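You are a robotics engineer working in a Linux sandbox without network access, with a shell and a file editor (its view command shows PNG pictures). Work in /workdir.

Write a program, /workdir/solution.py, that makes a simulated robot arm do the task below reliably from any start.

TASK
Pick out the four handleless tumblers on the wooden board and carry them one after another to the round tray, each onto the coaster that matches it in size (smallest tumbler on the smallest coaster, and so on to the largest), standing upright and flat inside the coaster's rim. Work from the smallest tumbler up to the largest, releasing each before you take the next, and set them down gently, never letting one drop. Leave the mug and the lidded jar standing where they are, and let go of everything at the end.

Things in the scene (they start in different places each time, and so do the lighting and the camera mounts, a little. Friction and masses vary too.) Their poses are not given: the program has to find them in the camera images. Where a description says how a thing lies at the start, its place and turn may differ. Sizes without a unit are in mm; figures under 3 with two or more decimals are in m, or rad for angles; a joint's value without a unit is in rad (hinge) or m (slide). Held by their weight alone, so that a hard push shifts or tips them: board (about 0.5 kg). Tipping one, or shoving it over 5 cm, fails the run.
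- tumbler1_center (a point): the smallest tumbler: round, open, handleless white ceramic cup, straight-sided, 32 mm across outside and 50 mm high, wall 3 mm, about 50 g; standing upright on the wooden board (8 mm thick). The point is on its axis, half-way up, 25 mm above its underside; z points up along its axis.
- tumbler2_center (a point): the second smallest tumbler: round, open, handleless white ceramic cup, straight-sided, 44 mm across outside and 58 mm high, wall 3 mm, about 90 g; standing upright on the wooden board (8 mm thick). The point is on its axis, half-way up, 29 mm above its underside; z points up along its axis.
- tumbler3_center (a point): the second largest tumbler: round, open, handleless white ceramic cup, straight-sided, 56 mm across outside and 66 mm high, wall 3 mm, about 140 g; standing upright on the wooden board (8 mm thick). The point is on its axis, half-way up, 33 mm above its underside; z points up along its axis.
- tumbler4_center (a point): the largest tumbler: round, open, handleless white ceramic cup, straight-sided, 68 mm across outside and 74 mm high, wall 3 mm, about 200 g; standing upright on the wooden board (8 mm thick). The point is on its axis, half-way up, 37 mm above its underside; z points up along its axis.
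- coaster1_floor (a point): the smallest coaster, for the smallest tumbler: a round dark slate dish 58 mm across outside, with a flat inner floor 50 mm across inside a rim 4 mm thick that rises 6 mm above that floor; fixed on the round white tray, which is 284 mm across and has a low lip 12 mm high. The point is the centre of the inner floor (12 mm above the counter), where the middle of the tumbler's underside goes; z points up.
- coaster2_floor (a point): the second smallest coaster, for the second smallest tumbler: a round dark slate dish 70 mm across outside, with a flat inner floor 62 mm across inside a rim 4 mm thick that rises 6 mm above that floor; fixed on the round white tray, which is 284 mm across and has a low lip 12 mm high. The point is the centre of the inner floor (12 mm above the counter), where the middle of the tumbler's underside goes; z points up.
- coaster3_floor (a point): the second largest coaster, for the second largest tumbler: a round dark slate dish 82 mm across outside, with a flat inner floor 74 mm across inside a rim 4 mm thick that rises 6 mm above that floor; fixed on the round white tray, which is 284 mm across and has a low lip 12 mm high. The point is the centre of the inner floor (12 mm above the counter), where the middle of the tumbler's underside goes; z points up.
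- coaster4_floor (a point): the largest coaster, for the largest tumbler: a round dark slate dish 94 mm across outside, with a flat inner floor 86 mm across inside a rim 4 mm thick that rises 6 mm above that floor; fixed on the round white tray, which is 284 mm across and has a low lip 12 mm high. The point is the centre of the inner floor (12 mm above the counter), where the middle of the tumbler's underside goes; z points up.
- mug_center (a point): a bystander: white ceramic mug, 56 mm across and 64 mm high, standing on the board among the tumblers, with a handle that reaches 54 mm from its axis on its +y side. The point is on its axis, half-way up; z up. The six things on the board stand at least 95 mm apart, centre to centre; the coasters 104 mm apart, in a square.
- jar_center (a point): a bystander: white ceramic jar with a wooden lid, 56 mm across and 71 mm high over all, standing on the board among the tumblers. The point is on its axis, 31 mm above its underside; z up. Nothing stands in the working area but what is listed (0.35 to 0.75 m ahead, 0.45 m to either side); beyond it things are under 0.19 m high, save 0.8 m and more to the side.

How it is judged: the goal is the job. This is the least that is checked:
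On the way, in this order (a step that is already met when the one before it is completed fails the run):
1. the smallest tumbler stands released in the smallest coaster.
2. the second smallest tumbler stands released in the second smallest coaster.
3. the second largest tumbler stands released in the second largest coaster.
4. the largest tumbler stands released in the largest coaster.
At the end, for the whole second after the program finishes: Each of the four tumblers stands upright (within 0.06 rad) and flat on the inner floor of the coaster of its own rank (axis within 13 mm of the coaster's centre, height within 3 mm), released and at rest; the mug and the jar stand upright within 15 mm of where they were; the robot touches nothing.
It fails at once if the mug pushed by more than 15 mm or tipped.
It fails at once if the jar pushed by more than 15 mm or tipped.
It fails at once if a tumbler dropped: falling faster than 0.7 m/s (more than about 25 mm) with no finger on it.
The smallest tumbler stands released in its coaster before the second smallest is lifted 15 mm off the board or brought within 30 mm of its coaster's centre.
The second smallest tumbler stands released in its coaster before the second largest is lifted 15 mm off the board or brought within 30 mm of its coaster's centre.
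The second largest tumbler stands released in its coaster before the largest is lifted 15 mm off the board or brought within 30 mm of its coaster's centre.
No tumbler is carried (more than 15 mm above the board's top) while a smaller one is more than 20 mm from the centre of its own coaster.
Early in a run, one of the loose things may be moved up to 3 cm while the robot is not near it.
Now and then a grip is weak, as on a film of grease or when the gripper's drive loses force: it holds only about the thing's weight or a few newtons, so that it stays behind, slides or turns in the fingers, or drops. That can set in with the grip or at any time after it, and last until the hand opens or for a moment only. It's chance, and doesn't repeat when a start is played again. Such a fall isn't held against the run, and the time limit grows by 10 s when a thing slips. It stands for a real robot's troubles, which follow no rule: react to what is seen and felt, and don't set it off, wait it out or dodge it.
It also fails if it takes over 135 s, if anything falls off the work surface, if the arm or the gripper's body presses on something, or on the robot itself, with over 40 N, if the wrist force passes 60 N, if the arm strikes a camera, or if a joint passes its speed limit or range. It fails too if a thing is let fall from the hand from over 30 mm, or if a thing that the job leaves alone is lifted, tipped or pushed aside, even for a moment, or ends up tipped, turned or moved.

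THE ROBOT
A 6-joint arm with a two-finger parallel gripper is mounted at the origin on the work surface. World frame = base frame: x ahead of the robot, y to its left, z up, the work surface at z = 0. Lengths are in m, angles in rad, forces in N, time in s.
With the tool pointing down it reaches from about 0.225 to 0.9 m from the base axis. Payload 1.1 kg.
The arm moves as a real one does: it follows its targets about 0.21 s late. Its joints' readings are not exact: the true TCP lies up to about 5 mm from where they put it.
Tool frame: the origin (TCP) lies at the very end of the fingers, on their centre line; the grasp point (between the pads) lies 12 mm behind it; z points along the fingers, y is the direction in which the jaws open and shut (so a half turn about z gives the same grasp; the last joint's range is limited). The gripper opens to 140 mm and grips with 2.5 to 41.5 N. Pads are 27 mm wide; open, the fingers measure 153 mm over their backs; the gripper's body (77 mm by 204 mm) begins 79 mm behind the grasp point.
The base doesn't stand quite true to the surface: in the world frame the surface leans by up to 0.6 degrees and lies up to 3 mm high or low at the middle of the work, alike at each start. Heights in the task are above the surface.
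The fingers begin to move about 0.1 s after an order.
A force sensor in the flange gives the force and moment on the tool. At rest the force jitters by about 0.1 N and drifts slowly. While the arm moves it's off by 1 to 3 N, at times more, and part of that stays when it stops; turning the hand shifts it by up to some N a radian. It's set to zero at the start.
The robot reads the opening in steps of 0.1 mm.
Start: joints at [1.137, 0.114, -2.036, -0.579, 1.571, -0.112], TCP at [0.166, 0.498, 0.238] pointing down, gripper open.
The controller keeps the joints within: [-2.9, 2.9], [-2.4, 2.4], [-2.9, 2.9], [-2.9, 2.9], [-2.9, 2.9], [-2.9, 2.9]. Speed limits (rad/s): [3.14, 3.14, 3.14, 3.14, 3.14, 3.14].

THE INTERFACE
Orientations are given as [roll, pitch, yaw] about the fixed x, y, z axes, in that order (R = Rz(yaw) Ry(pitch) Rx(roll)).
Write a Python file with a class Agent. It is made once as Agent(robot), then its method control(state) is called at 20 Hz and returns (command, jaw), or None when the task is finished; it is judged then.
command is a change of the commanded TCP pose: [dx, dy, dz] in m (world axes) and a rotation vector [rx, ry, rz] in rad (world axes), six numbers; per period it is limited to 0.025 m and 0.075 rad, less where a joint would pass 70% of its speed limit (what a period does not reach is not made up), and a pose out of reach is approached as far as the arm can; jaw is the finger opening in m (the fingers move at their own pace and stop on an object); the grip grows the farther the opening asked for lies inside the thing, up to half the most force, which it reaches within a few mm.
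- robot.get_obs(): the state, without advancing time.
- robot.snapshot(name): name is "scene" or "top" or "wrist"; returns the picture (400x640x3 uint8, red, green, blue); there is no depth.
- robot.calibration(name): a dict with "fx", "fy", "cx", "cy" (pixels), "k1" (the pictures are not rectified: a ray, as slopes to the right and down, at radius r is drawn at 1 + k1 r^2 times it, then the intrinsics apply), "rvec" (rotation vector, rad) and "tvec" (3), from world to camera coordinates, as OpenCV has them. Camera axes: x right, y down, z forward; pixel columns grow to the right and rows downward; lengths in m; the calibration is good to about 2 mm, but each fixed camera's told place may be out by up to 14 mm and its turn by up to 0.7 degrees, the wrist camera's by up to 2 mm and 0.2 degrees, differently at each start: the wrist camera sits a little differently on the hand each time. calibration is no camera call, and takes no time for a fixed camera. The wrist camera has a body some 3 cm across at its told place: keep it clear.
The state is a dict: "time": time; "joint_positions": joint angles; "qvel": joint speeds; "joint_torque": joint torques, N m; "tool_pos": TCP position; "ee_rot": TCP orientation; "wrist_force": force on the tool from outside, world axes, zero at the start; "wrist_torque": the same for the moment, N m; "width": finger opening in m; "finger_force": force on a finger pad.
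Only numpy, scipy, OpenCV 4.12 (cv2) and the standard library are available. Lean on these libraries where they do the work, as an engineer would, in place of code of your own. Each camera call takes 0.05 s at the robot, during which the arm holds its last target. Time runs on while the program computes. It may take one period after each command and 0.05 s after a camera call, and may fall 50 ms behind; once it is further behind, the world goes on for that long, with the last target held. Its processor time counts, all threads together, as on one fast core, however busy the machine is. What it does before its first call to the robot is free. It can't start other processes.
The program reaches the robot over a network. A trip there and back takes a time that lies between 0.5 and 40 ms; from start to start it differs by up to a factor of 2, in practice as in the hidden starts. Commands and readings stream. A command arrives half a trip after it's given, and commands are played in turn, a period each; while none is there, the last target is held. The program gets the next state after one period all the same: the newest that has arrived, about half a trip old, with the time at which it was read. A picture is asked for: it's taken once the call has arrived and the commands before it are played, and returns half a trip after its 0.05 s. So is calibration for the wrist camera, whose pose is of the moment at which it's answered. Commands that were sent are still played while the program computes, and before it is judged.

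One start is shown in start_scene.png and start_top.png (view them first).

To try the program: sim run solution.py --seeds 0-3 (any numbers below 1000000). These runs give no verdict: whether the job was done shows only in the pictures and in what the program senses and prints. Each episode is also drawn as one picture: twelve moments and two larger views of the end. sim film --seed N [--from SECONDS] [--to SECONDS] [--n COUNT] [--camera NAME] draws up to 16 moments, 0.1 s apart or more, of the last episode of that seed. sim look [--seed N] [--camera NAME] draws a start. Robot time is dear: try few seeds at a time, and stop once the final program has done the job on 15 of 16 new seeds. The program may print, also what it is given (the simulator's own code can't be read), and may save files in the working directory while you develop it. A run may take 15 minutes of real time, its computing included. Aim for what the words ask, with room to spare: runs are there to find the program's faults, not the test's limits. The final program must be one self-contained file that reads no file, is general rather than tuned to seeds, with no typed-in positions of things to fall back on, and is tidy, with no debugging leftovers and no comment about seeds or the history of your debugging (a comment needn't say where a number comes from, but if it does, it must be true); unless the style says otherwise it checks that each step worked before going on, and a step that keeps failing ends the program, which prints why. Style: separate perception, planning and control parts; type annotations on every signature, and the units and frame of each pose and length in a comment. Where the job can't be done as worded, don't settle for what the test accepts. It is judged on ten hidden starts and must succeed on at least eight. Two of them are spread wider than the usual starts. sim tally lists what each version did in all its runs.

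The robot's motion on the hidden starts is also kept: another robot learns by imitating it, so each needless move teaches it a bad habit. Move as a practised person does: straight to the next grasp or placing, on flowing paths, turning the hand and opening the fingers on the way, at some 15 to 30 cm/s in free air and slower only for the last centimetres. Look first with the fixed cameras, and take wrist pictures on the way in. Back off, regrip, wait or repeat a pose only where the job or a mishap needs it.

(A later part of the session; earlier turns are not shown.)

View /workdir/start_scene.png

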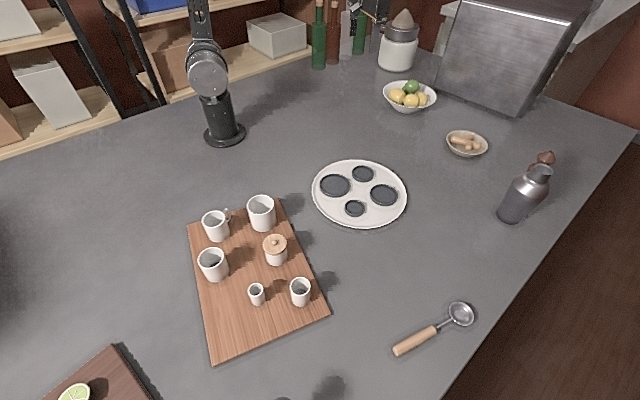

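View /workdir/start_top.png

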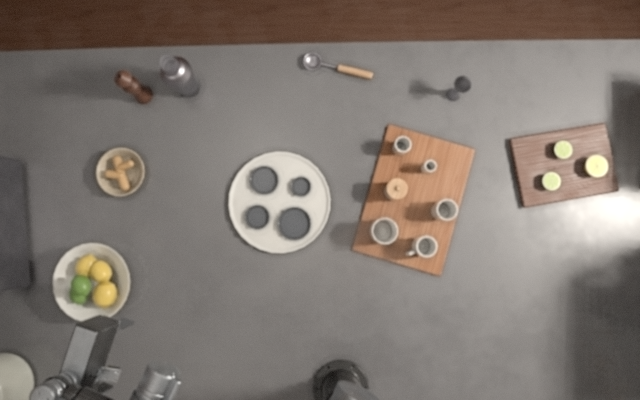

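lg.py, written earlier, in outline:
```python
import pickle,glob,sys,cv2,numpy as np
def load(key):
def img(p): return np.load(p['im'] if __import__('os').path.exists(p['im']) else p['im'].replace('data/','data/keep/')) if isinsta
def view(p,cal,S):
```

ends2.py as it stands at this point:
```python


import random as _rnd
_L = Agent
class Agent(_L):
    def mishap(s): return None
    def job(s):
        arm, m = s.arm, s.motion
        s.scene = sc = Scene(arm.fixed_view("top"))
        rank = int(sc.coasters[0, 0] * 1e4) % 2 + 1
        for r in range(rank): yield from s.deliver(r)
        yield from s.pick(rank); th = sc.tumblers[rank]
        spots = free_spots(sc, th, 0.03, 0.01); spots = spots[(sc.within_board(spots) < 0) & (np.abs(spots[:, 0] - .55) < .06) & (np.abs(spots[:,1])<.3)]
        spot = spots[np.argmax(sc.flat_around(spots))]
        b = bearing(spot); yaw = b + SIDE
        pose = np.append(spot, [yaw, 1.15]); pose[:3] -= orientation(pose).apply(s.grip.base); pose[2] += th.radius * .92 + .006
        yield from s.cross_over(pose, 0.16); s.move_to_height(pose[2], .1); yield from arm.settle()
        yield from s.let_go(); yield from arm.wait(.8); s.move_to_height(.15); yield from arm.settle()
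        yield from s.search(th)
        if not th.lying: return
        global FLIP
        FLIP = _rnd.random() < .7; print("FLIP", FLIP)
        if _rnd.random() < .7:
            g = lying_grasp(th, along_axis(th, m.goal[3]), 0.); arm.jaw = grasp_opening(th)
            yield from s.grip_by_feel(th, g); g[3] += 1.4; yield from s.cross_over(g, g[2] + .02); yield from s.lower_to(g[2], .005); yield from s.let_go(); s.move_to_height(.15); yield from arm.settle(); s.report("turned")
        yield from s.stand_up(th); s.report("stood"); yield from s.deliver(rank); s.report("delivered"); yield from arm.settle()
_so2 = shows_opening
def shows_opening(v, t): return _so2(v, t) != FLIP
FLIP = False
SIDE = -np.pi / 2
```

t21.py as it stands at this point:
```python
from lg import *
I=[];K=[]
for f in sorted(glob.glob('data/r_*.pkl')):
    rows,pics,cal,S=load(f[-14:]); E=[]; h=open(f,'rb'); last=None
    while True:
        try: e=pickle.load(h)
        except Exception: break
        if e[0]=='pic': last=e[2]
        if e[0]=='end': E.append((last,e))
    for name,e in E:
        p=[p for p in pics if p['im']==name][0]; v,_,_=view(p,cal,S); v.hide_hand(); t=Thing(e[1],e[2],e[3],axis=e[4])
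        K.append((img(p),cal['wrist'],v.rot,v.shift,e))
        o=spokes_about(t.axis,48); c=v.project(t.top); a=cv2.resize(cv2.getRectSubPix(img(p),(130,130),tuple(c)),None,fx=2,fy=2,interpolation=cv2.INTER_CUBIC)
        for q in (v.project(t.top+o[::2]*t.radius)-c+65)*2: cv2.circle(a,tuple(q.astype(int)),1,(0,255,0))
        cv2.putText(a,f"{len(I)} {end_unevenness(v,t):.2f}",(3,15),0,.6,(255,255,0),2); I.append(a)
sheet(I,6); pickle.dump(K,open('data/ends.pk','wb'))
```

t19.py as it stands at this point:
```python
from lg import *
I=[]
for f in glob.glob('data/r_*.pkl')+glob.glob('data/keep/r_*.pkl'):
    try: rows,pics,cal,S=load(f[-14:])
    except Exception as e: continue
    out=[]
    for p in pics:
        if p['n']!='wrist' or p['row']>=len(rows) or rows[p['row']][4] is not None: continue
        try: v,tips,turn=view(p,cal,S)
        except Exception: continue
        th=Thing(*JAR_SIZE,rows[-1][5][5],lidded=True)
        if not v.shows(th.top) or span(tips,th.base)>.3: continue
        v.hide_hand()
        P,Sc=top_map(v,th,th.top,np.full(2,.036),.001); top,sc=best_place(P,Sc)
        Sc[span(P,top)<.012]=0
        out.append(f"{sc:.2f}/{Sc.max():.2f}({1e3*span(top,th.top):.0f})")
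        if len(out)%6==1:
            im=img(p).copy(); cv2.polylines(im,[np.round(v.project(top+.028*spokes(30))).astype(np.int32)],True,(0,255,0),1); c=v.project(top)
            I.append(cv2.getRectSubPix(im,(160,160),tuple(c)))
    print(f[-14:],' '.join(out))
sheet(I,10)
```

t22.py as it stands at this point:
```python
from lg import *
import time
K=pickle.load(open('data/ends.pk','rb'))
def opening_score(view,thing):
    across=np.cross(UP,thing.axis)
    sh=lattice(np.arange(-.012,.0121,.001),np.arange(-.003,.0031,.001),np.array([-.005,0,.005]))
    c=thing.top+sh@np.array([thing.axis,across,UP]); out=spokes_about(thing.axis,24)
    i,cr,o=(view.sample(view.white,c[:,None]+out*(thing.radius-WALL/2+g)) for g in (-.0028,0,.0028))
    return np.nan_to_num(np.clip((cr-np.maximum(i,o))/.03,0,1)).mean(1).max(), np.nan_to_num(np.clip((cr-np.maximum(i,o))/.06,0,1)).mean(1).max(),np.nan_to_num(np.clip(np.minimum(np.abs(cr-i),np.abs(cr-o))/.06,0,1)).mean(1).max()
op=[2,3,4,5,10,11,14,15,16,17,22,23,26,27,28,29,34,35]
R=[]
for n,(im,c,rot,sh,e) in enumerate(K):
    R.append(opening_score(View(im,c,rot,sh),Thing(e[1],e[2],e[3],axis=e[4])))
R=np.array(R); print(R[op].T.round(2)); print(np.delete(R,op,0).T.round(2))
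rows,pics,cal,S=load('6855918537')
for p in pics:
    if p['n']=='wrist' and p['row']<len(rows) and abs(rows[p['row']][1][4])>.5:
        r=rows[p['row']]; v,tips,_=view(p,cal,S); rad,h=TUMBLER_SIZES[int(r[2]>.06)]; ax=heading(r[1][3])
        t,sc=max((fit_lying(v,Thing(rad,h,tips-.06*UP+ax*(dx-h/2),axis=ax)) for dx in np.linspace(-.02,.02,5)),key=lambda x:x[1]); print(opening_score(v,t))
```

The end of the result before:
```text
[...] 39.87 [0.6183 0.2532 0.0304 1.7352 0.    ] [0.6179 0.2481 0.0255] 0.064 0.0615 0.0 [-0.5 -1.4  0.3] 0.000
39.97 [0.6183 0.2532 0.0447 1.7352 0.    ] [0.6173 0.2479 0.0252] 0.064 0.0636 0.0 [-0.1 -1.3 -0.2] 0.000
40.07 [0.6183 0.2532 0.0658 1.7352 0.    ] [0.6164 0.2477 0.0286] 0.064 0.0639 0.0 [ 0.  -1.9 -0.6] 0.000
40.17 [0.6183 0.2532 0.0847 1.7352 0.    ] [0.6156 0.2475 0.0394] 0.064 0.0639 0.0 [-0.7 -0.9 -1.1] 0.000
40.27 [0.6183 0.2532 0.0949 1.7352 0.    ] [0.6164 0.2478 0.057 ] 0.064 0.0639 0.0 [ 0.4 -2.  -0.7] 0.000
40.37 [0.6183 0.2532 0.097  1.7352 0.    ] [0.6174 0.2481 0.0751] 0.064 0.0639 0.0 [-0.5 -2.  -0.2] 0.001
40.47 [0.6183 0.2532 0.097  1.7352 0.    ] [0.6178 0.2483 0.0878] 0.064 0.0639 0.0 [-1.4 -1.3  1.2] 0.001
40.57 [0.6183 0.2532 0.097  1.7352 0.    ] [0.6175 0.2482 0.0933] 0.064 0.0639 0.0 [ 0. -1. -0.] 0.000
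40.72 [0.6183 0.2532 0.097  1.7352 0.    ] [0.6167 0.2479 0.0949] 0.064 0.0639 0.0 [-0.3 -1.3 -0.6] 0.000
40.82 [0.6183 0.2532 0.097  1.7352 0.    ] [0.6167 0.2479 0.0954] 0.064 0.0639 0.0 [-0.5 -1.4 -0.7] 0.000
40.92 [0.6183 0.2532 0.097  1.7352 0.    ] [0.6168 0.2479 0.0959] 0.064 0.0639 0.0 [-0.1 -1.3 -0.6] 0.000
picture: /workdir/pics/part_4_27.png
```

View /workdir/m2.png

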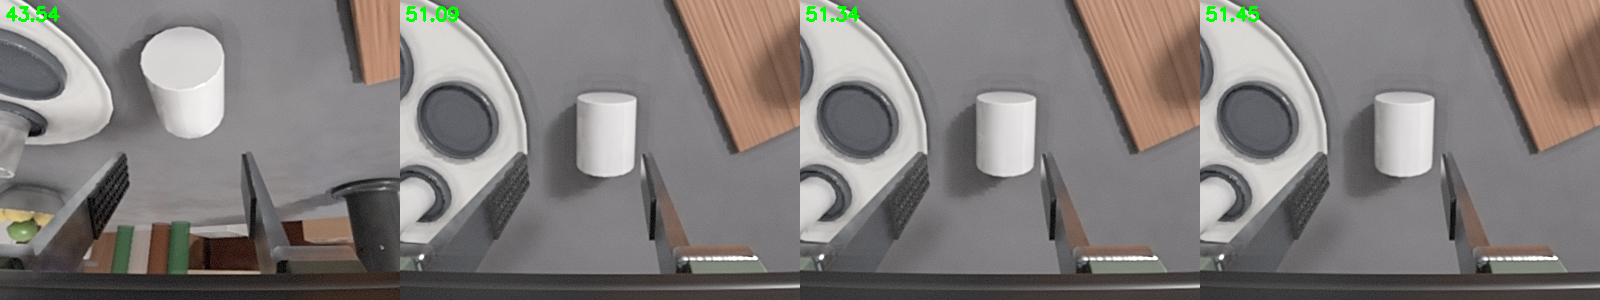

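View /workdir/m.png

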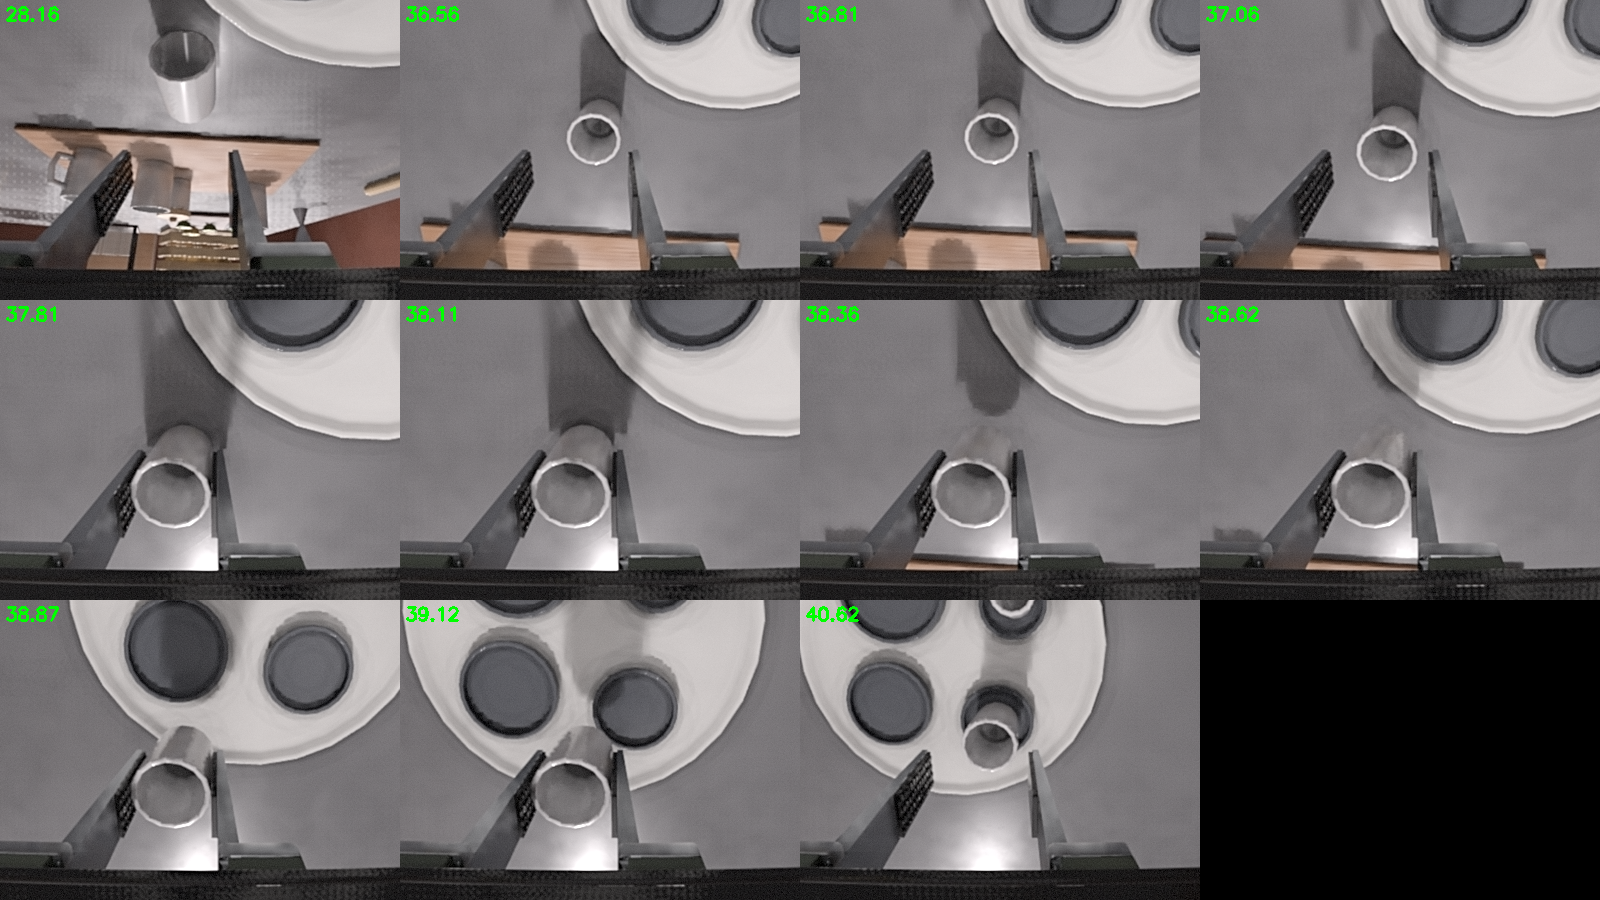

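```bash
cd /workdir && python3 - <<'E'
s=open('ends2.py').read()
s=s.replace("SIDE = -np.pi / 2","SIDE = np.pi / 2").replace("FLIP = _rnd.random() < .7","FLIP = True; s.live = True").replace("def mishap(s): return None","live = False\n    def mishap(s): return super().mishap() if s.live else None")
s=s.replace("_rnd.random() < .7","sc.coasters[0,1] > 0")
s=s.replace('yield from s.stand_up(th); s.report("stood"); yield from s.deliver(rank);','''s.first = True; yield from s.deliver(rank);''')
s=s.replace("    def job(s):","""    first = False
    def pick(s, rank):
        if s.first: s.first = False; raise Mishap("test")
        yield from super().pick(rank)
    def job(s):""")
open('ends2.py','w').write(s)
E
cat dev.py ends2.py > devends.py; rm -f data/r_*;  sim run devends.py --seeds 24,26
```

```text
seed 24: ran (77.13 s, 6.43 s of it while the program computed)
  peaks (forces smoothed over 0.04 s; joint_speed as a share of its limit): {'wrist_N': 53.04, 'joint_speed': 0.3}
  printed:
    log /workdir/data/r_1799227829604783133.pkl
      7.58 s    creep felt=True err=-3.4 above lowest=9.9
      7.99 s    look True lean [0. 0.] off [1.7 1.  0. ]
      lying score 0.95
      lying score 0.95
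     20.72 s    found [0.5012 0.0431 0.0199] [-0.1637  0.9865  0.    ]
    FLIP True
     23.29 s    creep felt=False err=inf above lowest=0.9
     27.14 s    creep felt=True err=inf above lowest=4.8
     28.54 s  turned
     28.54 s  tumbler 2: test
      lying score 0.91
      lying score 0.9
     30.32 s    found [0.4942 0.1148 0.0199] [-0.9946  0.1042  0.    ]
     37.05 s    creep felt=True err=inf above lowest=5.2
     38.15 s  tumbler 2: the grip is not firm
      lying score 0.98
      lying score 0.98
     40.36 s    found [0.4972 0.1183 0.0199] [ 0.9902 -0.1395  0.    ]
     43.62 s    creep felt=False err=inf above lowest=0.9
     44.23 s  tumbler 2: the hand ran into something
      lying score 0.98
      lying score 0.97
     46.73 s    found [0.4982 0.1183 0.0199] [ 0.9872 -0.1593  0.    ]
     49.98 s    creep felt=False err=inf above lowest=0.9
     50.58 s  tumbler 2: the hand ran into something
      lying score 0.98
      lying score 0.97
     53.10 s    found [0.4972 0.1183 0.0199] [ 0.9902 -0.1395  0.    ]
     56.32 s    creep felt=False err=inf above lowest=0.9
     56.92 s  tumbler 2: the hand ran into something
      lying score 0.98
      lying score 0.97
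     59.41 s    found [0.4972 0.1183 0.0199] [-0.9896  0.1439  0.    ]
     62.62 s    creep felt=False err=inf above lowest=0.9
     63.22 s  tumbler 2: the hand ran into something
      lying score 0.98
      lying score 0.98
     65.70 s    found [0.4972 0.1183 0.0199] [ 0.9902 -0.1395  0.    ]
     68.92 s    creep felt=False err=inf above lowest=0.9
     69.52 s  tumbler 2: the hand ran into something
      lying score 0.98
      lying score 0.97
     72.02 s    found [0.4972 0.1183 0.0199] [ 0.9872 -0.1593  0.    ]
     75.22 s    creep felt=False err=inf above lowest=0.9
     75.83 s  tumbler 2: the hand ran into something
    Stopped: tumbler 2 was not placed in 8 attempts
seed 26: ran (42.94 s, 0.64 s of it while the program computed)
  peaks (forces smoothed over 0.04 s; joint_speed as a share of its limit): {'wrist_N': 12.0, 'joint_speed': 0.53}
  printed:
    log /workdir/data/r_1799227829635209594.pkl
      6.78 s    creep felt=True err=-0.9 above lowest=14.2
      7.18 s    look True lean [0. 0.] off [ 2.  -0.8  0. ]
      lying score 0.93
      lying score 0.92
     19.78 s    found [ 0.6005 -0.0087  0.0152] [-0.04    0.9992  0.    ]
    FLIP True
     19.78 s  tumbler 2: test
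      lying score 0.97
      lying score 0.97
     21.16 s    found [ 0.6005 -0.0077  0.0152] [-0.04    0.9992  0.    ]
      opening True
     30.77 s    creep felt=False err=inf above lowest=0.9
     34.38 s    creep felt=True err=inf above lowest=18.4
     36.63 s    look True lean [0. 0.] off [ 95.9 287.8 -16.7]
     40.49 s    creep felt=True err=-2.8 above lowest=8.3
     40.89 s    look True lean [0. 0.] off [ 1.2  0.2 -0. ]
     40.89 s  delivered
seed 24 drawn, picture: /workdir/pics/film_53_24.png
seed 26 drawn, picture: /workdir/pics/film_53_26.png
2 run
```

```bash
cd /workdir && python3 lg.py 9604783133 28.5 47 > log.txt; awk '$1>30 && $1<38.5 && NR%3==0' log.txt; awk '$1>43.3 && $1<44.6' log.txt; cp m.png m2.png; python3 lg.py 9635209594 21 37 | awk '$1<36 && NR%8==0';  sim film --seed 24 --from 43 --to 44.5 --n 4
```

View /workdir/m2.png

View /workdir/m.png

```text
30.23 [0.5282 0.1161 0.15   3.1352 0.    ] [0.5239 0.1888 0.1508] 0.140 0.1397 0.0 [ 2.2 -2.8 -0.4] 0.000
31.00 [0.5279 0.1161 0.15   3.1142 0.    ] [0.5239 0.1889 0.1508] 0.064 0.1397 0.0 [ 2.4 -2.9 -0.3] 0.000
31.15 [0.5271 0.1161 0.15   3.0327 0.    ] [0.5238 0.1888 0.1507] 0.064 0.1161 0.0 [ 2.2 -3.2 -0.1] 0.000
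31.30 [0.5258 0.1161 0.15   2.9122 0.    ] [0.5232 0.1888 0.1504] 0.064 0.0837 0.0 [ 2.5 -2.9 -0.4] 0.000
31.45 [0.5245 0.116  0.15   2.7895 0.    ] [0.5221 0.1888 0.1498] 0.064 0.0651 0.0 [ 2.  -3.4 -0.7] 0.000
31.60 [0.5232 0.116  0.15   2.6668 0.    ] [0.5209 0.1889 0.1497] 0.064 0.0641 0.0 [ 1.4 -2.7 -0.2] 0.000
31.75 [0.5219 0.1159 0.15   2.5441 0.    ] [0.5195 0.1892 0.1497] 0.064 0.0639 0.0 [ 1.5 -3.2 -0.1] 0.000
31.90 [0.5207 0.1159 0.15   2.4213 0.    ] [0.5181 0.1896 0.1498] 0.064 0.0639 0.0 [ 1.3 -2.5 -0.7] 0.000
32.05 [0.5194 0.1158 0.15   2.2986 0.    ] [0.517  0.1899 0.15  ] 0.064 0.0639 0.0 [ 0.9 -2.3  0.3] 0.000
32.20 [0.5181 0.1158 0.15   2.1759 0.    ] [0.5161 0.19   0.1503] 0.064 0.0639 0.0 [ 1.1 -2.2  0.4] 0.000
32.35 [0.5168 0.1157 0.15   2.0532 0.    ] [0.5153 0.19   0.1507] 0.064 0.0639 0.0 [ 0.2 -2.1  0.5] 0.000
32.50 [0.5155 0.1157 0.15   1.9304 0.    ] [0.514  0.19   0.1507] 0.064 0.0639 0.0 [ 0.4 -1.9 -0.4] 0.000
32.65 [0.5142 0.1156 0.15   1.8077 0.    ] [0.5127 0.1899 0.1507] 0.064 0.0639 0.0 [-0.2 -0.9  0.3] 0.000
32.80 [0.5129 0.1156 0.15   1.685  0.    ] [0.5114 0.1899 0.1507] 0.064 0.0639 0.0 [-0.9 -0.9  0.3] 0.000
32.95 [0.5116 0.1155 0.15   1.5622 0.    ] [0.51   0.1898 0.1507] 0.064 0.0639 0.0 [-0.2 -0.8  0.3] 0.000
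33.10 [0.5104 0.1155 0.15   1.4395 0.    ] [0.5084 0.1897 0.1505] 0.064 0.0639 0.0 [ 0.1 -0.4 -0. ] 0.000
33.25 [0.5091 0.1154 0.15   1.3168 0.    ] [0.507  0.1896 0.1504] 0.064 0.0639 0.0 [-0.3 -0.1 -0.1] 0.000
33.40 [0.5078 0.1154 0.15   1.1941 0.    ] [0.5057 0.1895 0.1504] 0.064 0.0639 0.0 [-0.7  1.  -0.3] 0.000
33.55 [0.5065 0.1153 0.15   1.0713 0.    ] [0.5045 0.1895 0.1504] 0.064 0.0639 0.0 [0.3 0.1 0.2] 0.000
33.70 [0.5052 0.1153 0.15   0.9486 0.    ] [0.5032 0.1894 0.1504] 0.064 0.0639 0.0 [-0.7  0.5  1.3] 0.001
33.85 [0.5039 0.1152 0.15   0.8259 0.    ] [0.5019 0.1894 0.1504] 0.064 0.0639 0.0 [ 0.1  1.5 -0.4] 0.000
34.00 [0.5026 0.1152 0.15   0.7032 0.    ] [0.5006 0.1893 0.1504] 0.064 0.0639 0.0 [0.1 0.5 0.2] 0.000
34.15 [0.5013 0.1151 0.15   0.5804 0.    ] [0.4993 0.1893 0.1504] 0.064 0.0639 0.0 [0.6 1.4 0.5] 0.000
34.30 [0.5001 0.1151 0.15   0.4577 0.    ] [0.498  0.1892 0.1504] 0.064 0.0639 0.0 [1.  1.7 0. ] 0.000
34.45 [0.4988 0.115  0.15   0.335  0.    ] [0.4968 0.1891 0.1504] 0.064 0.0639 0.0 [0.8 1.5 0.7] 0.000
34.60 [0.4975 0.115  0.15   0.2122 0.    ] [0.4955 0.1891 0.1504] 0.064 0.0639 0.0 [0.8 2.1 0.6] 0.000
34.75 [0.4962 0.1149 0.15   0.0895 0.    ] [0.4942 0.189  0.1504] 0.064 0.0639 0.0 [1.3 3.2 0.3] 0.000
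34.90 [ 0.495   0.1149  0.15   -0.0266  0.    ] [0.493  0.1888 0.1504] 0.064 0.0639 0.0 [1.4 2.6 0.1] 0.000
35.05 [ 0.4943  0.1148  0.15   -0.0932  0.    ] [0.4918 0.1886 0.1504] 0.064 0.0639 0.0 [ 2.5  2.1 -0.4] 0.000
35.20 [ 0.4942  0.1148  0.15   -0.1044  0.    ] [0.4909 0.1884 0.1504] 0.064 0.0639 0.0 [ 2.4  2.9 -0.6] 0.000
35.35 [ 0.4942  0.1148  0.1433 -0.1044  0.    ] [0.4905 0.1882 0.1505] 0.064 0.0639 0.0 [ 2.6  2.3 -0.8] 0.000
35.50 [ 0.4942  0.1148  0.1219 -0.1044  0.    ] [0.4908 0.1882 0.1489] 0.064 0.0639 0.0 [2.5 2.3 0.9] 0.000
35.65 [ 0.4942  0.1148  0.0994 -0.1044  0.    ] [0.4906 0.1881 0.1351] 0.064 0.0639 0.0 [2.5 1.4 0.2] 0.000
35.80 [ 0.4942  0.1148  0.0769 -0.1044  0.    ] [0.4903 0.188  0.1143] 0.064 0.0639 0.0 [2.4 1.8 1. ] 0.000
35.95 [ 0.4942  0.1148  0.0544 -0.1044  0.    ] [0.4902 0.188  0.0922] 0.064 0.0639 0.0 [2.2 2.6 0.8] 0.000
36.10 [ 0.4942  0.1148  0.032  -0.1044  0.    ] [0.4902 0.188  0.0698] 0.064 0.0639 0.0 [2.5 2.  0.3] 0.000
36.25 [ 0.4942  0.1148  0.02   -0.1044  0.    ] [0.4902 0.188  0.0474] 0.064 0.0639 0.0 [3.2 2.2 0.1] 0.000
36.40 [ 0.4942  0.1148  0.0178 -0.1044  0.    ] [0.4893 0.1878 0.029 ] 0.064 0.0639 0.0 [ 3.   3.  -0.5] 0.000
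36.55 [ 0.4942  0.1148  0.0155 -0.1044  0.    ] [0.4897 0.1878 0.0217] 0.064 0.0639 0.0 [ 2.6  2.7 -0.2] 0.000
36.70 [ 0.4942  0.1148  0.0133 -0.1044  0.    ] [0.4902 0.188  0.0188] 0.064 0.0639 0.0 [2.5 2.2 0.1] 0.000
36.85 [ 0.4942  0.1148  0.011  -0.1044  0.    ] [0.4901 0.188  0.0161] 0.064 0.0639 0.0 [ 2.1  2.  -0.2] 0.000
37.00 [ 0.4942  0.1148  0.0088 -0.1044  0.    ] [0.49   0.1877 0.0135] 0.064 0.0639 0.0 [2.7 1.9 0.4] 0.000
37.15 [ 0.4942  0.1148  0.0141 -0.1044  0.    ] [0.4904 0.1879 0.0127] 0.064 0.0639 7.9 [-5.1 -1.3 16.1] 0.001
37.30 [ 0.4942  0.1148  0.0151 -0.1044  0.    ] [0.4901 0.1877 0.0133] 0.064 0.0639 1.5 [2.  2.1 3. ] 0.000
37.45 [ 0.4942  0.1148  0.0151 -0.1044  0.    ] [0.4895 0.1875 0.0142] 0.032 0.0639 0.0 [2.8 2.  0.1] 0.000
37.60 [ 0.4942  0.1148  0.0151 -0.1044  0.    ] [0.4895 0.1874 0.015 ] 0.032 0.0593 0.0 [ 2.6  2.4 -0.1] 0.000
37.75 [ 0.4942  0.1148  0.0151 -0.1044  0.    ] [0.4895 0.1875 0.0154] 0.032 0.0350 0.0 [ 2.5  2.7 -0. ] 0.000
37.90 [ 0.4942  0.1148  0.0151 -0.1044  0.    ] [0.4896 0.1875 0.0156] 0.032 0.0321 0.0 [ 2.4  2.2 -0. ] 0.000
38.05 [ 0.4942  0.1148  0.0151 -0.1044  0.    ] [0.4898 0.1875 0.0157] 0.032 0.0320 0.0 [2.4 2.1 0.3] 0.000
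38.20 [ 0.4942  0.1148  0.0165 -0.1044  0.    ] [0.4899 0.1876 0.0158] 0.064 0.0320 0.0 [2.5 2.1 0.5] 0.000
38.35 [ 0.4942  0.1148  0.0328 -0.1044  0.    ] [0.4897 0.1875 0.0163] 0.064 0.0455 0.0 [2.7 2.3 0.1] 0.000
43.33 [ 0.4972  0.1183  0.0079 -0.14    0.    ] [0.493  0.1911 0.0104] 0.064 0.0639 0.0 [ 2.3  2.3 -0.5] 0.000
43.38 [ 0.4972  0.1183  0.0079 -0.14    0.    ] [0.4929 0.1911 0.0097] 0.064 0.0639 0.0 [ 2.3  1.9 -0.3] 0.000
43.42 [ 0.4972  0.1183  0.0079 -0.14    0.    ] [0.4929 0.1911 0.0093] 0.064 0.0639 0.0 [ 2.3  1.9 -0.2] 0.000
43.48 [ 0.4972  0.1183  0.0079 -0.14    0.    ] [0.4929 0.1911 0.009 ] 0.064 0.0639 0.0 [2.3 2.1 0. ] 0.000
43.52 [ 0.4972  0.1183  0.0079 -0.14    0.    ] [0.4929 0.1911 0.0089] 0.064 0.0639 0.0 [ 2.1  2.2 -0. ] 0.000
43.58 [ 0.4972  0.1183  0.0079 -0.14    0.    ] [0.4929 0.1911 0.0088] 0.064 0.0639 0.0 [ 2.1  1.9 -0.1] 0.000
43.62 [ 0.4972  0.1183  0.0073 -0.14    0.    ] [0.4929 0.1911 0.0088] 0.064 0.0639 0.0 [ 2.   1.9 -0.2] 0.000
43.67 [ 0.4972  0.1183  0.0073 -0.14    0.    ] [0.493  0.1911 0.0088] 0.064 0.0639 0.0 [ 2.1  2.1 -0.1] 0.000
43.73 [ 0.4972  0.1183  0.0073 -0.14    0.    ] [0.493  0.1911 0.0087] 0.064 0.0639 0.0 [ 2.2  2.2 -0.2] 0.001
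43.77 [ 0.4972  0.1183  0.0073 -0.14    0.    ] [0.493  0.1911 0.0086] 0.064 0.0639 0.0 [ 2.4  1.9 -0. ] 0.000
43.83 [ 0.4972  0.1183  0.0073 -0.14    0.    ] [0.493  0.1911 0.0084] 0.064 0.0639 0.0 [2.4 1.7 0.1] 0.000
43.88 [ 0.4972  0.1183  0.0073 -0.14    0.    ] [0.4929 0.1911 0.0083] 0.064 0.0639 0.0 [ 2.2  1.8 -0.1] 0.000
43.92 [ 0.4972  0.1183  0.0073 -0.14    0.    ] [0.4929 0.1911 0.0082] 0.064 0.0639 0.0 [2.1 1.9 0. ] 0.000
43.98 [ 0.4972  0.1183  0.0073 -0.14    0.    ] [0.4929 0.1911 0.0081] 0.064 0.0639 0.0 [ 2.1  2.1 -0.1] 0.001
44.02 [ 0.4972  0.1183  0.0073 -0.14    0.    ] [0.4929 0.1911 0.0081] 0.032 0.0639 0.0 [ 2.5  2.  -0.1] 0.000
44.08 [ 0.4972  0.1183  0.0073 -0.14    0.    ] [0.4929 0.1911 0.0081] 0.032 0.0639 0.0 [2.3 2.1 0. ] 0.000
44.12 [ 0.4972  0.1183  0.0073 -0.14    0.    ] [0.4929 0.1911 0.008 ] 0.032 0.0639 0.0 [ 2.2  2.1 -0.2] 0.000
44.17 [ 0.4972  0.1183  0.0073 -0.14    0.    ] [0.493  0.192  0.0082] 0.032 0.0593 4.5 [ 7.5 11.6 -6.3] 0.000
44.23 [ 0.4937  0.1957  0.0129 -0.14    0.    ] [0.4937 0.1957 0.0087] 0.064 0.0507 16.0 [ 19.3  30.7 -24.6] 0.000
44.27 [ 0.4937  0.1957  0.0142 -0.14    0.    ] [0.4947 0.1999 0.0091] 0.064 0.0415 21.5 [ 25.1  42.5 -33.2] 0.000
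44.33 [ 0.4937  0.1957  0.0173 -0.14    0.    ] [0.4955 0.2025 0.0093] 0.064 0.0361 20.2 [ 16.3  29.6 -19.4] 0.000
44.38 [ 0.4937  0.1957  0.0226 -0.14    0.    ] [0.4948 0.2021 0.0089] 0.064 0.0409 0.0 [ 3.9 -1.5 -0.3] 0.000
44.42 [ 0.4937  0.1957  0.0305 -0.14    0.    ] [0.492  0.21   0.0085] 0.064 0.0497 0.0 [ 2.8  1.  -0.1] 0.001
44.48 [ 0.4937  0.1957  0.0407 -0.14    0.    ] [0.4911 0.2204 0.0097] 0.064 0.0585 0.5 [ 1.7 -0.6  2.7] 0.000
44.52 [ 0.4937  0.1957  0.0528 -0.14    0.    ] [0.4904 0.2348 0.013 ] 0.064 0.0621 0.0 [ 3.9  3.2 -1.2] 0.000
44.58 [ 0.4937  0.1957  0.0661 -0.14    0.    ] [0.4901 0.2457 0.018 ] 0.064 0.0634 0.0 [ 2.3  3.6 -0.8] 0.000
21.48 [ 0.6024 -0.0374  0.15    1.5378 -0.0247] [ 0.6028 -0.0384  0.1508] 0.064 0.1161 0.0 [-0.   0.7 -0.3] 0.000
21.88 [ 0.6021 -0.0334  0.15    1.2224 -0.1029] [ 0.602  -0.0363  0.1511] 0.064 0.0641 0.0 [ 0.7  0.7 -0.2] 0.000
22.27 [ 0.6019 -0.0295  0.15    0.9048 -0.1816] [ 0.6018 -0.0322  0.1511] 0.064 0.0639 0.0 [-0.1 -0.1  0.2] 0.001
22.68 [ 0.6017 -0.0255  0.15    0.5871 -0.2604] [ 0.6017 -0.0282  0.151 ] 0.064 0.0639 0.0 [-1.  -0.2 -0.7] 0.000
23.07 [ 0.6014 -0.0216  0.15    0.2695 -0.3391] [ 0.6016 -0.0236  0.151 ] 0.064 0.0639 0.0 [-0.6 -1.2 -0.2] 0.000
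23.48 [ 0.6012 -0.0176  0.15   -0.0482 -0.4179] [ 0.6014 -0.019   0.1509] 0.064 0.0639 0.0 [-1.1 -0.4  0.1] 0.000
23.88 [ 0.601  -0.0137  0.15   -0.3659 -0.4966] [ 0.6011 -0.015   0.1508] 0.064 0.0639 0.0 [-1.2  0.2 -0.4] 0.000
24.27 [ 0.6007 -0.0097  0.15   -0.6835 -0.5754] [ 0.6008 -0.0111  0.1507] 0.064 0.0639 0.0 [-1.7 -0.1  0.9] 0.000
24.68 [ 0.6005 -0.0058  0.15   -1.0012 -0.6541] [ 0.6008 -0.0072  0.1502] 0.064 0.0639 0.0 [-1.7 -0.3 -0.5] 0.000
25.07 [ 0.6003 -0.0018  0.15   -1.3188 -0.7329] [ 0.6008 -0.0033  0.1502] 0.064 0.0639 0.0 [-1.4  0.6  0.4] 0.000
25.48 [ 0.6001  0.0008  0.15   -1.5293 -0.785 ] [0.6006 0.0003 0.15  ] 0.064 0.0639 0.0 [-1.   1.2 -0.1] 0.000
25.88 [ 0.6001  0.0008  0.1203 -1.5308 -0.7854] [0.601  0.0014 0.1494] 0.064 0.0639 0.0 [-0.7  1.7  0.8] 0.001
26.27 [ 0.6001  0.0008  0.0752 -1.5308 -0.7854] [0.6003 0.0016 0.0925] 0.064 0.0639 0.0 [-1.   1.8 -0.4] 0.000
26.73 [ 0.6001  0.0008  0.0752 -1.5309 -0.7772] [0.6008 0.0014 0.077 ] 0.064 0.0639 0.0 [-0.8  1.7  0.9] 0.000
27.12 [ 0.6009 -0.0009  0.0752 -1.5342 -0.5216] [ 0.6002 -0.0002  0.0747] 0.064 0.0639 0.0 [-1.   1.7  0.2] 0.000
27.52 [ 0.6018 -0.0029  0.0752 -1.5383 -0.1943] [ 0.6009 -0.0014  0.0746] 0.064 0.0639 0.0 [-0.7  1.7 -0.2] 0.000
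27.93 [ 0.6028 -0.005   0.0752 -1.5425  0.1329] [ 0.6019 -0.0036  0.0746] 0.064 0.0639 0.0 [-1.2 -0.1 -0.5] 0.000
28.32 [ 0.6037 -0.0071  0.0752 -1.5467  0.4602] [ 0.6022 -0.006   0.075 ] 0.064 0.0639 0.0 [-1.3  0.2  0.6] 0.000
28.73 [ 0.6045 -0.009   0.0752 -1.5504  0.7553] [ 0.6033 -0.0083  0.0753] 0.064 0.0639 0.0 [-0.4 -1.4  0.3] 0.000
29.12 [ 0.6046 -0.0092  0.0685 -1.5508  0.7854] [ 0.6042 -0.0086  0.0755] 0.064 0.0639 0.0 [-0.6 -1.8 -0.1] 0.001
29.52 [ 0.6046 -0.0092  0.0199 -1.5508  0.7854] [ 0.6049 -0.0087  0.0459] 0.064 0.0639 0.0 [-1.4 -1.6  0.7] 0.000
29.93 [ 0.6046 -0.0092  0.0139 -1.5508  0.7854] [ 0.6051 -0.0084  0.0194] 0.064 0.0639 0.0 [-0.9 -1.4  0.8] 0.000
30.32 [ 0.6046 -0.0092  0.008  -1.5508  0.7854] [ 0.605  -0.0084  0.0125] 0.064 0.0639 0.0 [-0.9 -1.4  1.1] 0.000
30.73 [ 0.6046 -0.0092  0.0077 -1.5508  0.7854] [ 0.6049 -0.0084  0.0087] 0.064 0.0639 0.0 [-0.7 -1.7  1.4] 0.000
31.12 [ 0.6046 -0.0092  0.0134 -1.5508  0.7854] [ 0.605  -0.0085  0.0082] 0.032 0.0435 20.6 [-1.7 -1.8  2.1] 0.000
31.52 [ 0.6046 -0.0089  0.0494 -1.5508  0.7553] [ 0.606  -0.0082  0.0371] 0.032 0.0435 20.5 [-1.1 -2.1 -0.5] 0.001
31.93 [ 0.6046 -0.0059  0.0494 -1.5508  0.4602] [ 0.604  -0.0061  0.0485] 0.032 0.0435 20.5 [ 0.  -0.8 -0.7] 0.000
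32.33 [ 0.6045 -0.0027  0.0494 -1.5508  0.1329] [ 0.6038 -0.0036  0.0488] 0.032 0.0435 20.5 [-1.  -0.5 -1.1] 0.000
32.73 [ 0.6044  0.0005  0.0494 -1.5508 -0.1944] [ 0.604  -0.0002  0.049 ] 0.032 0.0435 20.5 [-0.9  0.5 -1.2] 0.000
33.12 [ 0.6044  0.0037  0.0494 -1.5508 -0.5216] [0.6032 0.0034 0.0495] 0.032 0.0435 20.5 [-0.6  1.3 -1.2] 0.000
33.52 [ 0.6043  0.0062  0.0494 -1.5508 -0.7772] [0.603  0.0067 0.0495] 0.032 0.0435 20.5 [-1.4  1.3 -0.6] 0.000
33.92 [ 0.6043  0.0063  0.0273 -1.5508 -0.7854] [0.6044 0.0073 0.0474] 0.032 0.0435 20.5 [-0.7  1.3  0.3] 0.000
34.33 [ 0.6043  0.0063  0.0205 -1.5508 -0.7854] [0.6042 0.0073 0.0254] 0.032 0.0435 20.5 [-0.9  1.6 -0.8] 0.001
34.73 [ 0.6043  0.0063  0.0432 -1.5508 -0.7854] [0.6052 0.0069 0.0244] 0.064 0.0636 0.0 [-1.   2.   0.6] 0.000
35.12 [ 0.6043  0.0062  0.0912 -1.5508 -0.7717] [0.6048 0.007  0.0729] 0.064 0.0639 0.0 [-0.5  1.3  0.2] 0.000
35.52 [ 0.6044  0.0041  0.0912 -1.5508 -0.5011] [0.6044 0.005  0.0903] 0.064 0.0639 0.0 [-1.1  1.1  0.5] 0.001
35.92 [ 0.6046  0.0016  0.0912 -1.5508 -0.1738] [0.6042 0.0033 0.0906] 0.064 0.0639 0.0 [-1.   1.4 -0.6] 0.000
picture: /workdir/pics/part_5_24.png
```

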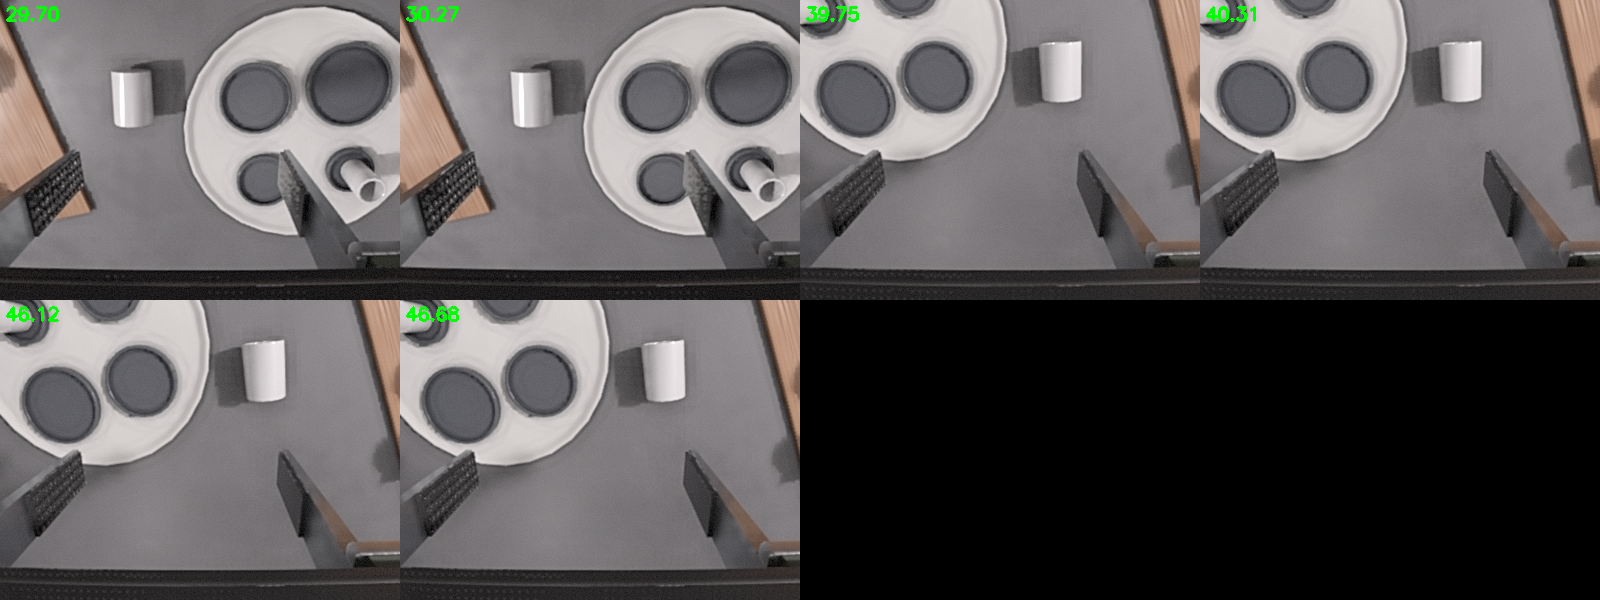

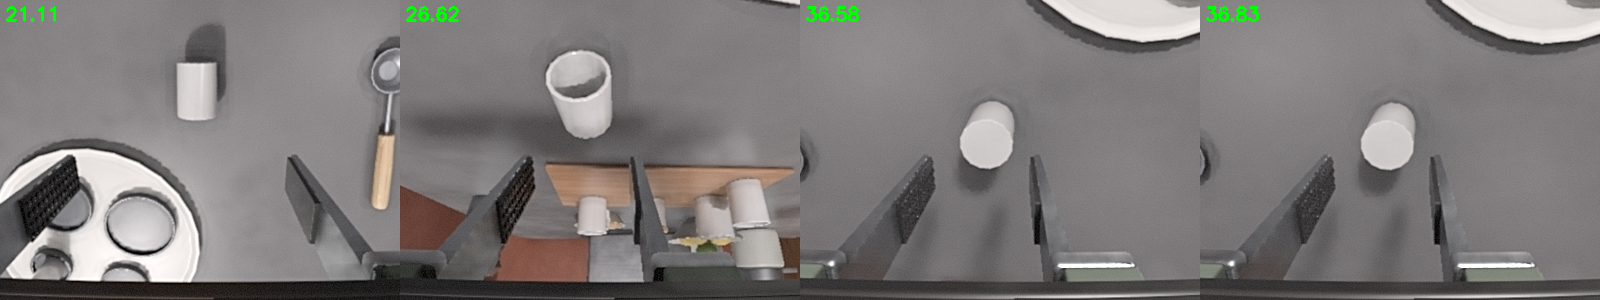

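```bash
cd /workdir && cat > t23.py <<'E'
from lg import *
def opening(view,thing):
    sh=lattice(np.linspace(-.012,.012,25),*[np.linspace(-.0045,.0045,7)]*2)
    c=(thing.top+sh@np.vstack([thing.axis,spokes_about(thing.axis,4)[:2]]))[:,None]; out=spokes_about(thing.axis,24)
    i,cr,o=(view.sample(view.white,c+out*(thing.radius-WALL/2+g)) for g in (-.0028,0,.0028))
    return [np.nan_to_num(np.clip((cr-np.maximum(i,o))/f,0,1)).mean(1).max().round(2) for f in (.06,.12)]
up=[]
for f in glob.glob('data/r_*.pkl')+glob.glob('data/keep/r_*.pkl'):
    rows,pics,cal,S=load(f[-14:])
    for p in pics:
        if p['n']!='wrist' or p['row']>=len(rows)-1: continue
        r=rows[p['row']]
        if r[4] is not None or abs(r[1][4])>.1: continue
        v,tips,_=view(p,cal,S)
        for k in range(4):
            t=Thing(*TUMBLER_SIZES[k],r[5][k])
            if span(tips,t.base)<.015 and .02<tips[2]-t.top[2]<.06:
                head=('6855918537' in f and 56<p['t']<58) or ('9635209594' in f and 36<p['t']<37.2)
                if head: print('HEAD',opening(v,t))
                elif shows_standing_outline(v,t) or find_top(v,t,[],.02) is not None: up.append(opening(v,t))
    # tracking
    P=np.array([r[1] for r in rows]); M=np.array([r[0]['tool_pos'] for r in rows]); Q=Rotation.from_euler('xyz',[r[0]['ee_rot'] for r in rows]); O=orientation(P); w=[];wa=[]
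    for i in range(14,len(P)):
        h=P[i-14:i]; L=np.linalg.norm(np.diff(h[:,:3],axis=0),axis=1).sum(); A=(O[i-14:i-1].inv()*O[i-13:i]).magnitude().sum()
        w.append(np.linalg.norm(h[:,:3]-M[i],axis=1).min()/(.004+.2*(L+.1*A))); wa.append((O[i-14:i].inv()*Q[i]).magnitude().min()/(.02+.2*(A+L)))
    print(f[-14:],np.max(w).round(2),rows[14+np.argmax(w)][0]['time'],np.max(wa).round(2))
up=np.array(up); print(len(up)); print(np.sort(up,0)[:20].T)
K=pickle.load(open('data/ends.pk','rb')); op=[2,3,4,5,10,11,14,15,16,17,22,23,26,27,28,29,34,35]
R=np.array([opening(View(im,c,rot,sh),Thing(e[1],e[2],e[3],axis=e[4])) for im,c,rot,sh,e in K]); print(R[op].T); print(np.delete(R,op,0).T)
E
python3 t23.py
```

```text
9604783133.pkl 18.83 56.9167 5.91
HEAD [np.float32(0.42), np.float32(0.21)]
HEAD [np.float32(0.42), np.float32(0.21)]
9635209594.pkl 0.41 7.3833 0.3
7542860494.pkl 0.44 40.1833 0.25
HEAD [np.float32(0.18), np.float32(0.12)]
HEAD [np.float32(0.2), np.float32(0.13)]
HEAD [np.float32(0.19), np.float32(0.13)]
6855918537.pkl 0.42 32.4 0.35
7648599049.pkl 0.57 54.4167 0.29
7121110514.pkl 0.41 12.75 0.32
7097402177.pkl 0.3 5.35 0.22
7124929546.pkl 0.41 7.55 0.35
7118492632.pkl 0.29 5.6167 0.22
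7537528130.pkl 0.49 55.1 0.27
26
[[0.67 0.71 0.71 0.75 0.78 0.82 0.87 0.9  0.91 0.92 0.95 0.95 0.96 1.   1.   1.   1.   1.   1.   1.  ]
 [0.56 0.57 0.62 0.65 0.69 0.69 0.78 0.83 0.84 0.86 0.87 0.87 0.92 0.96 0.99 1.   1.   1.   1.   1.  ]]
[[0.92 0.92 0.65 0.67 0.98 1.   0.34 0.41 0.7  0.73 0.39 0.54 0.98 1.   0.87 0.85 0.97 0.95]
 [0.68 0.73 0.53 0.57 0.9  0.9  0.3  0.37 0.54 0.59 0.3  0.42 0.83 0.89 0.65 0.64 0.73 0.81]]
[[0.46 0.37 0.39 0.36 0.43 0.32 0.37 0.29 0.44 0.32 0.31 0.27 0.35 0.32 0.35 0.33 0.43 0.41]
 [0.32 0.26 0.3  0.24 0.3  0.19 0.24 0.22 0.3  0.22 0.2  0.18 0.25 0.18 0.25 0.23 0.33 0.3 ]]
```

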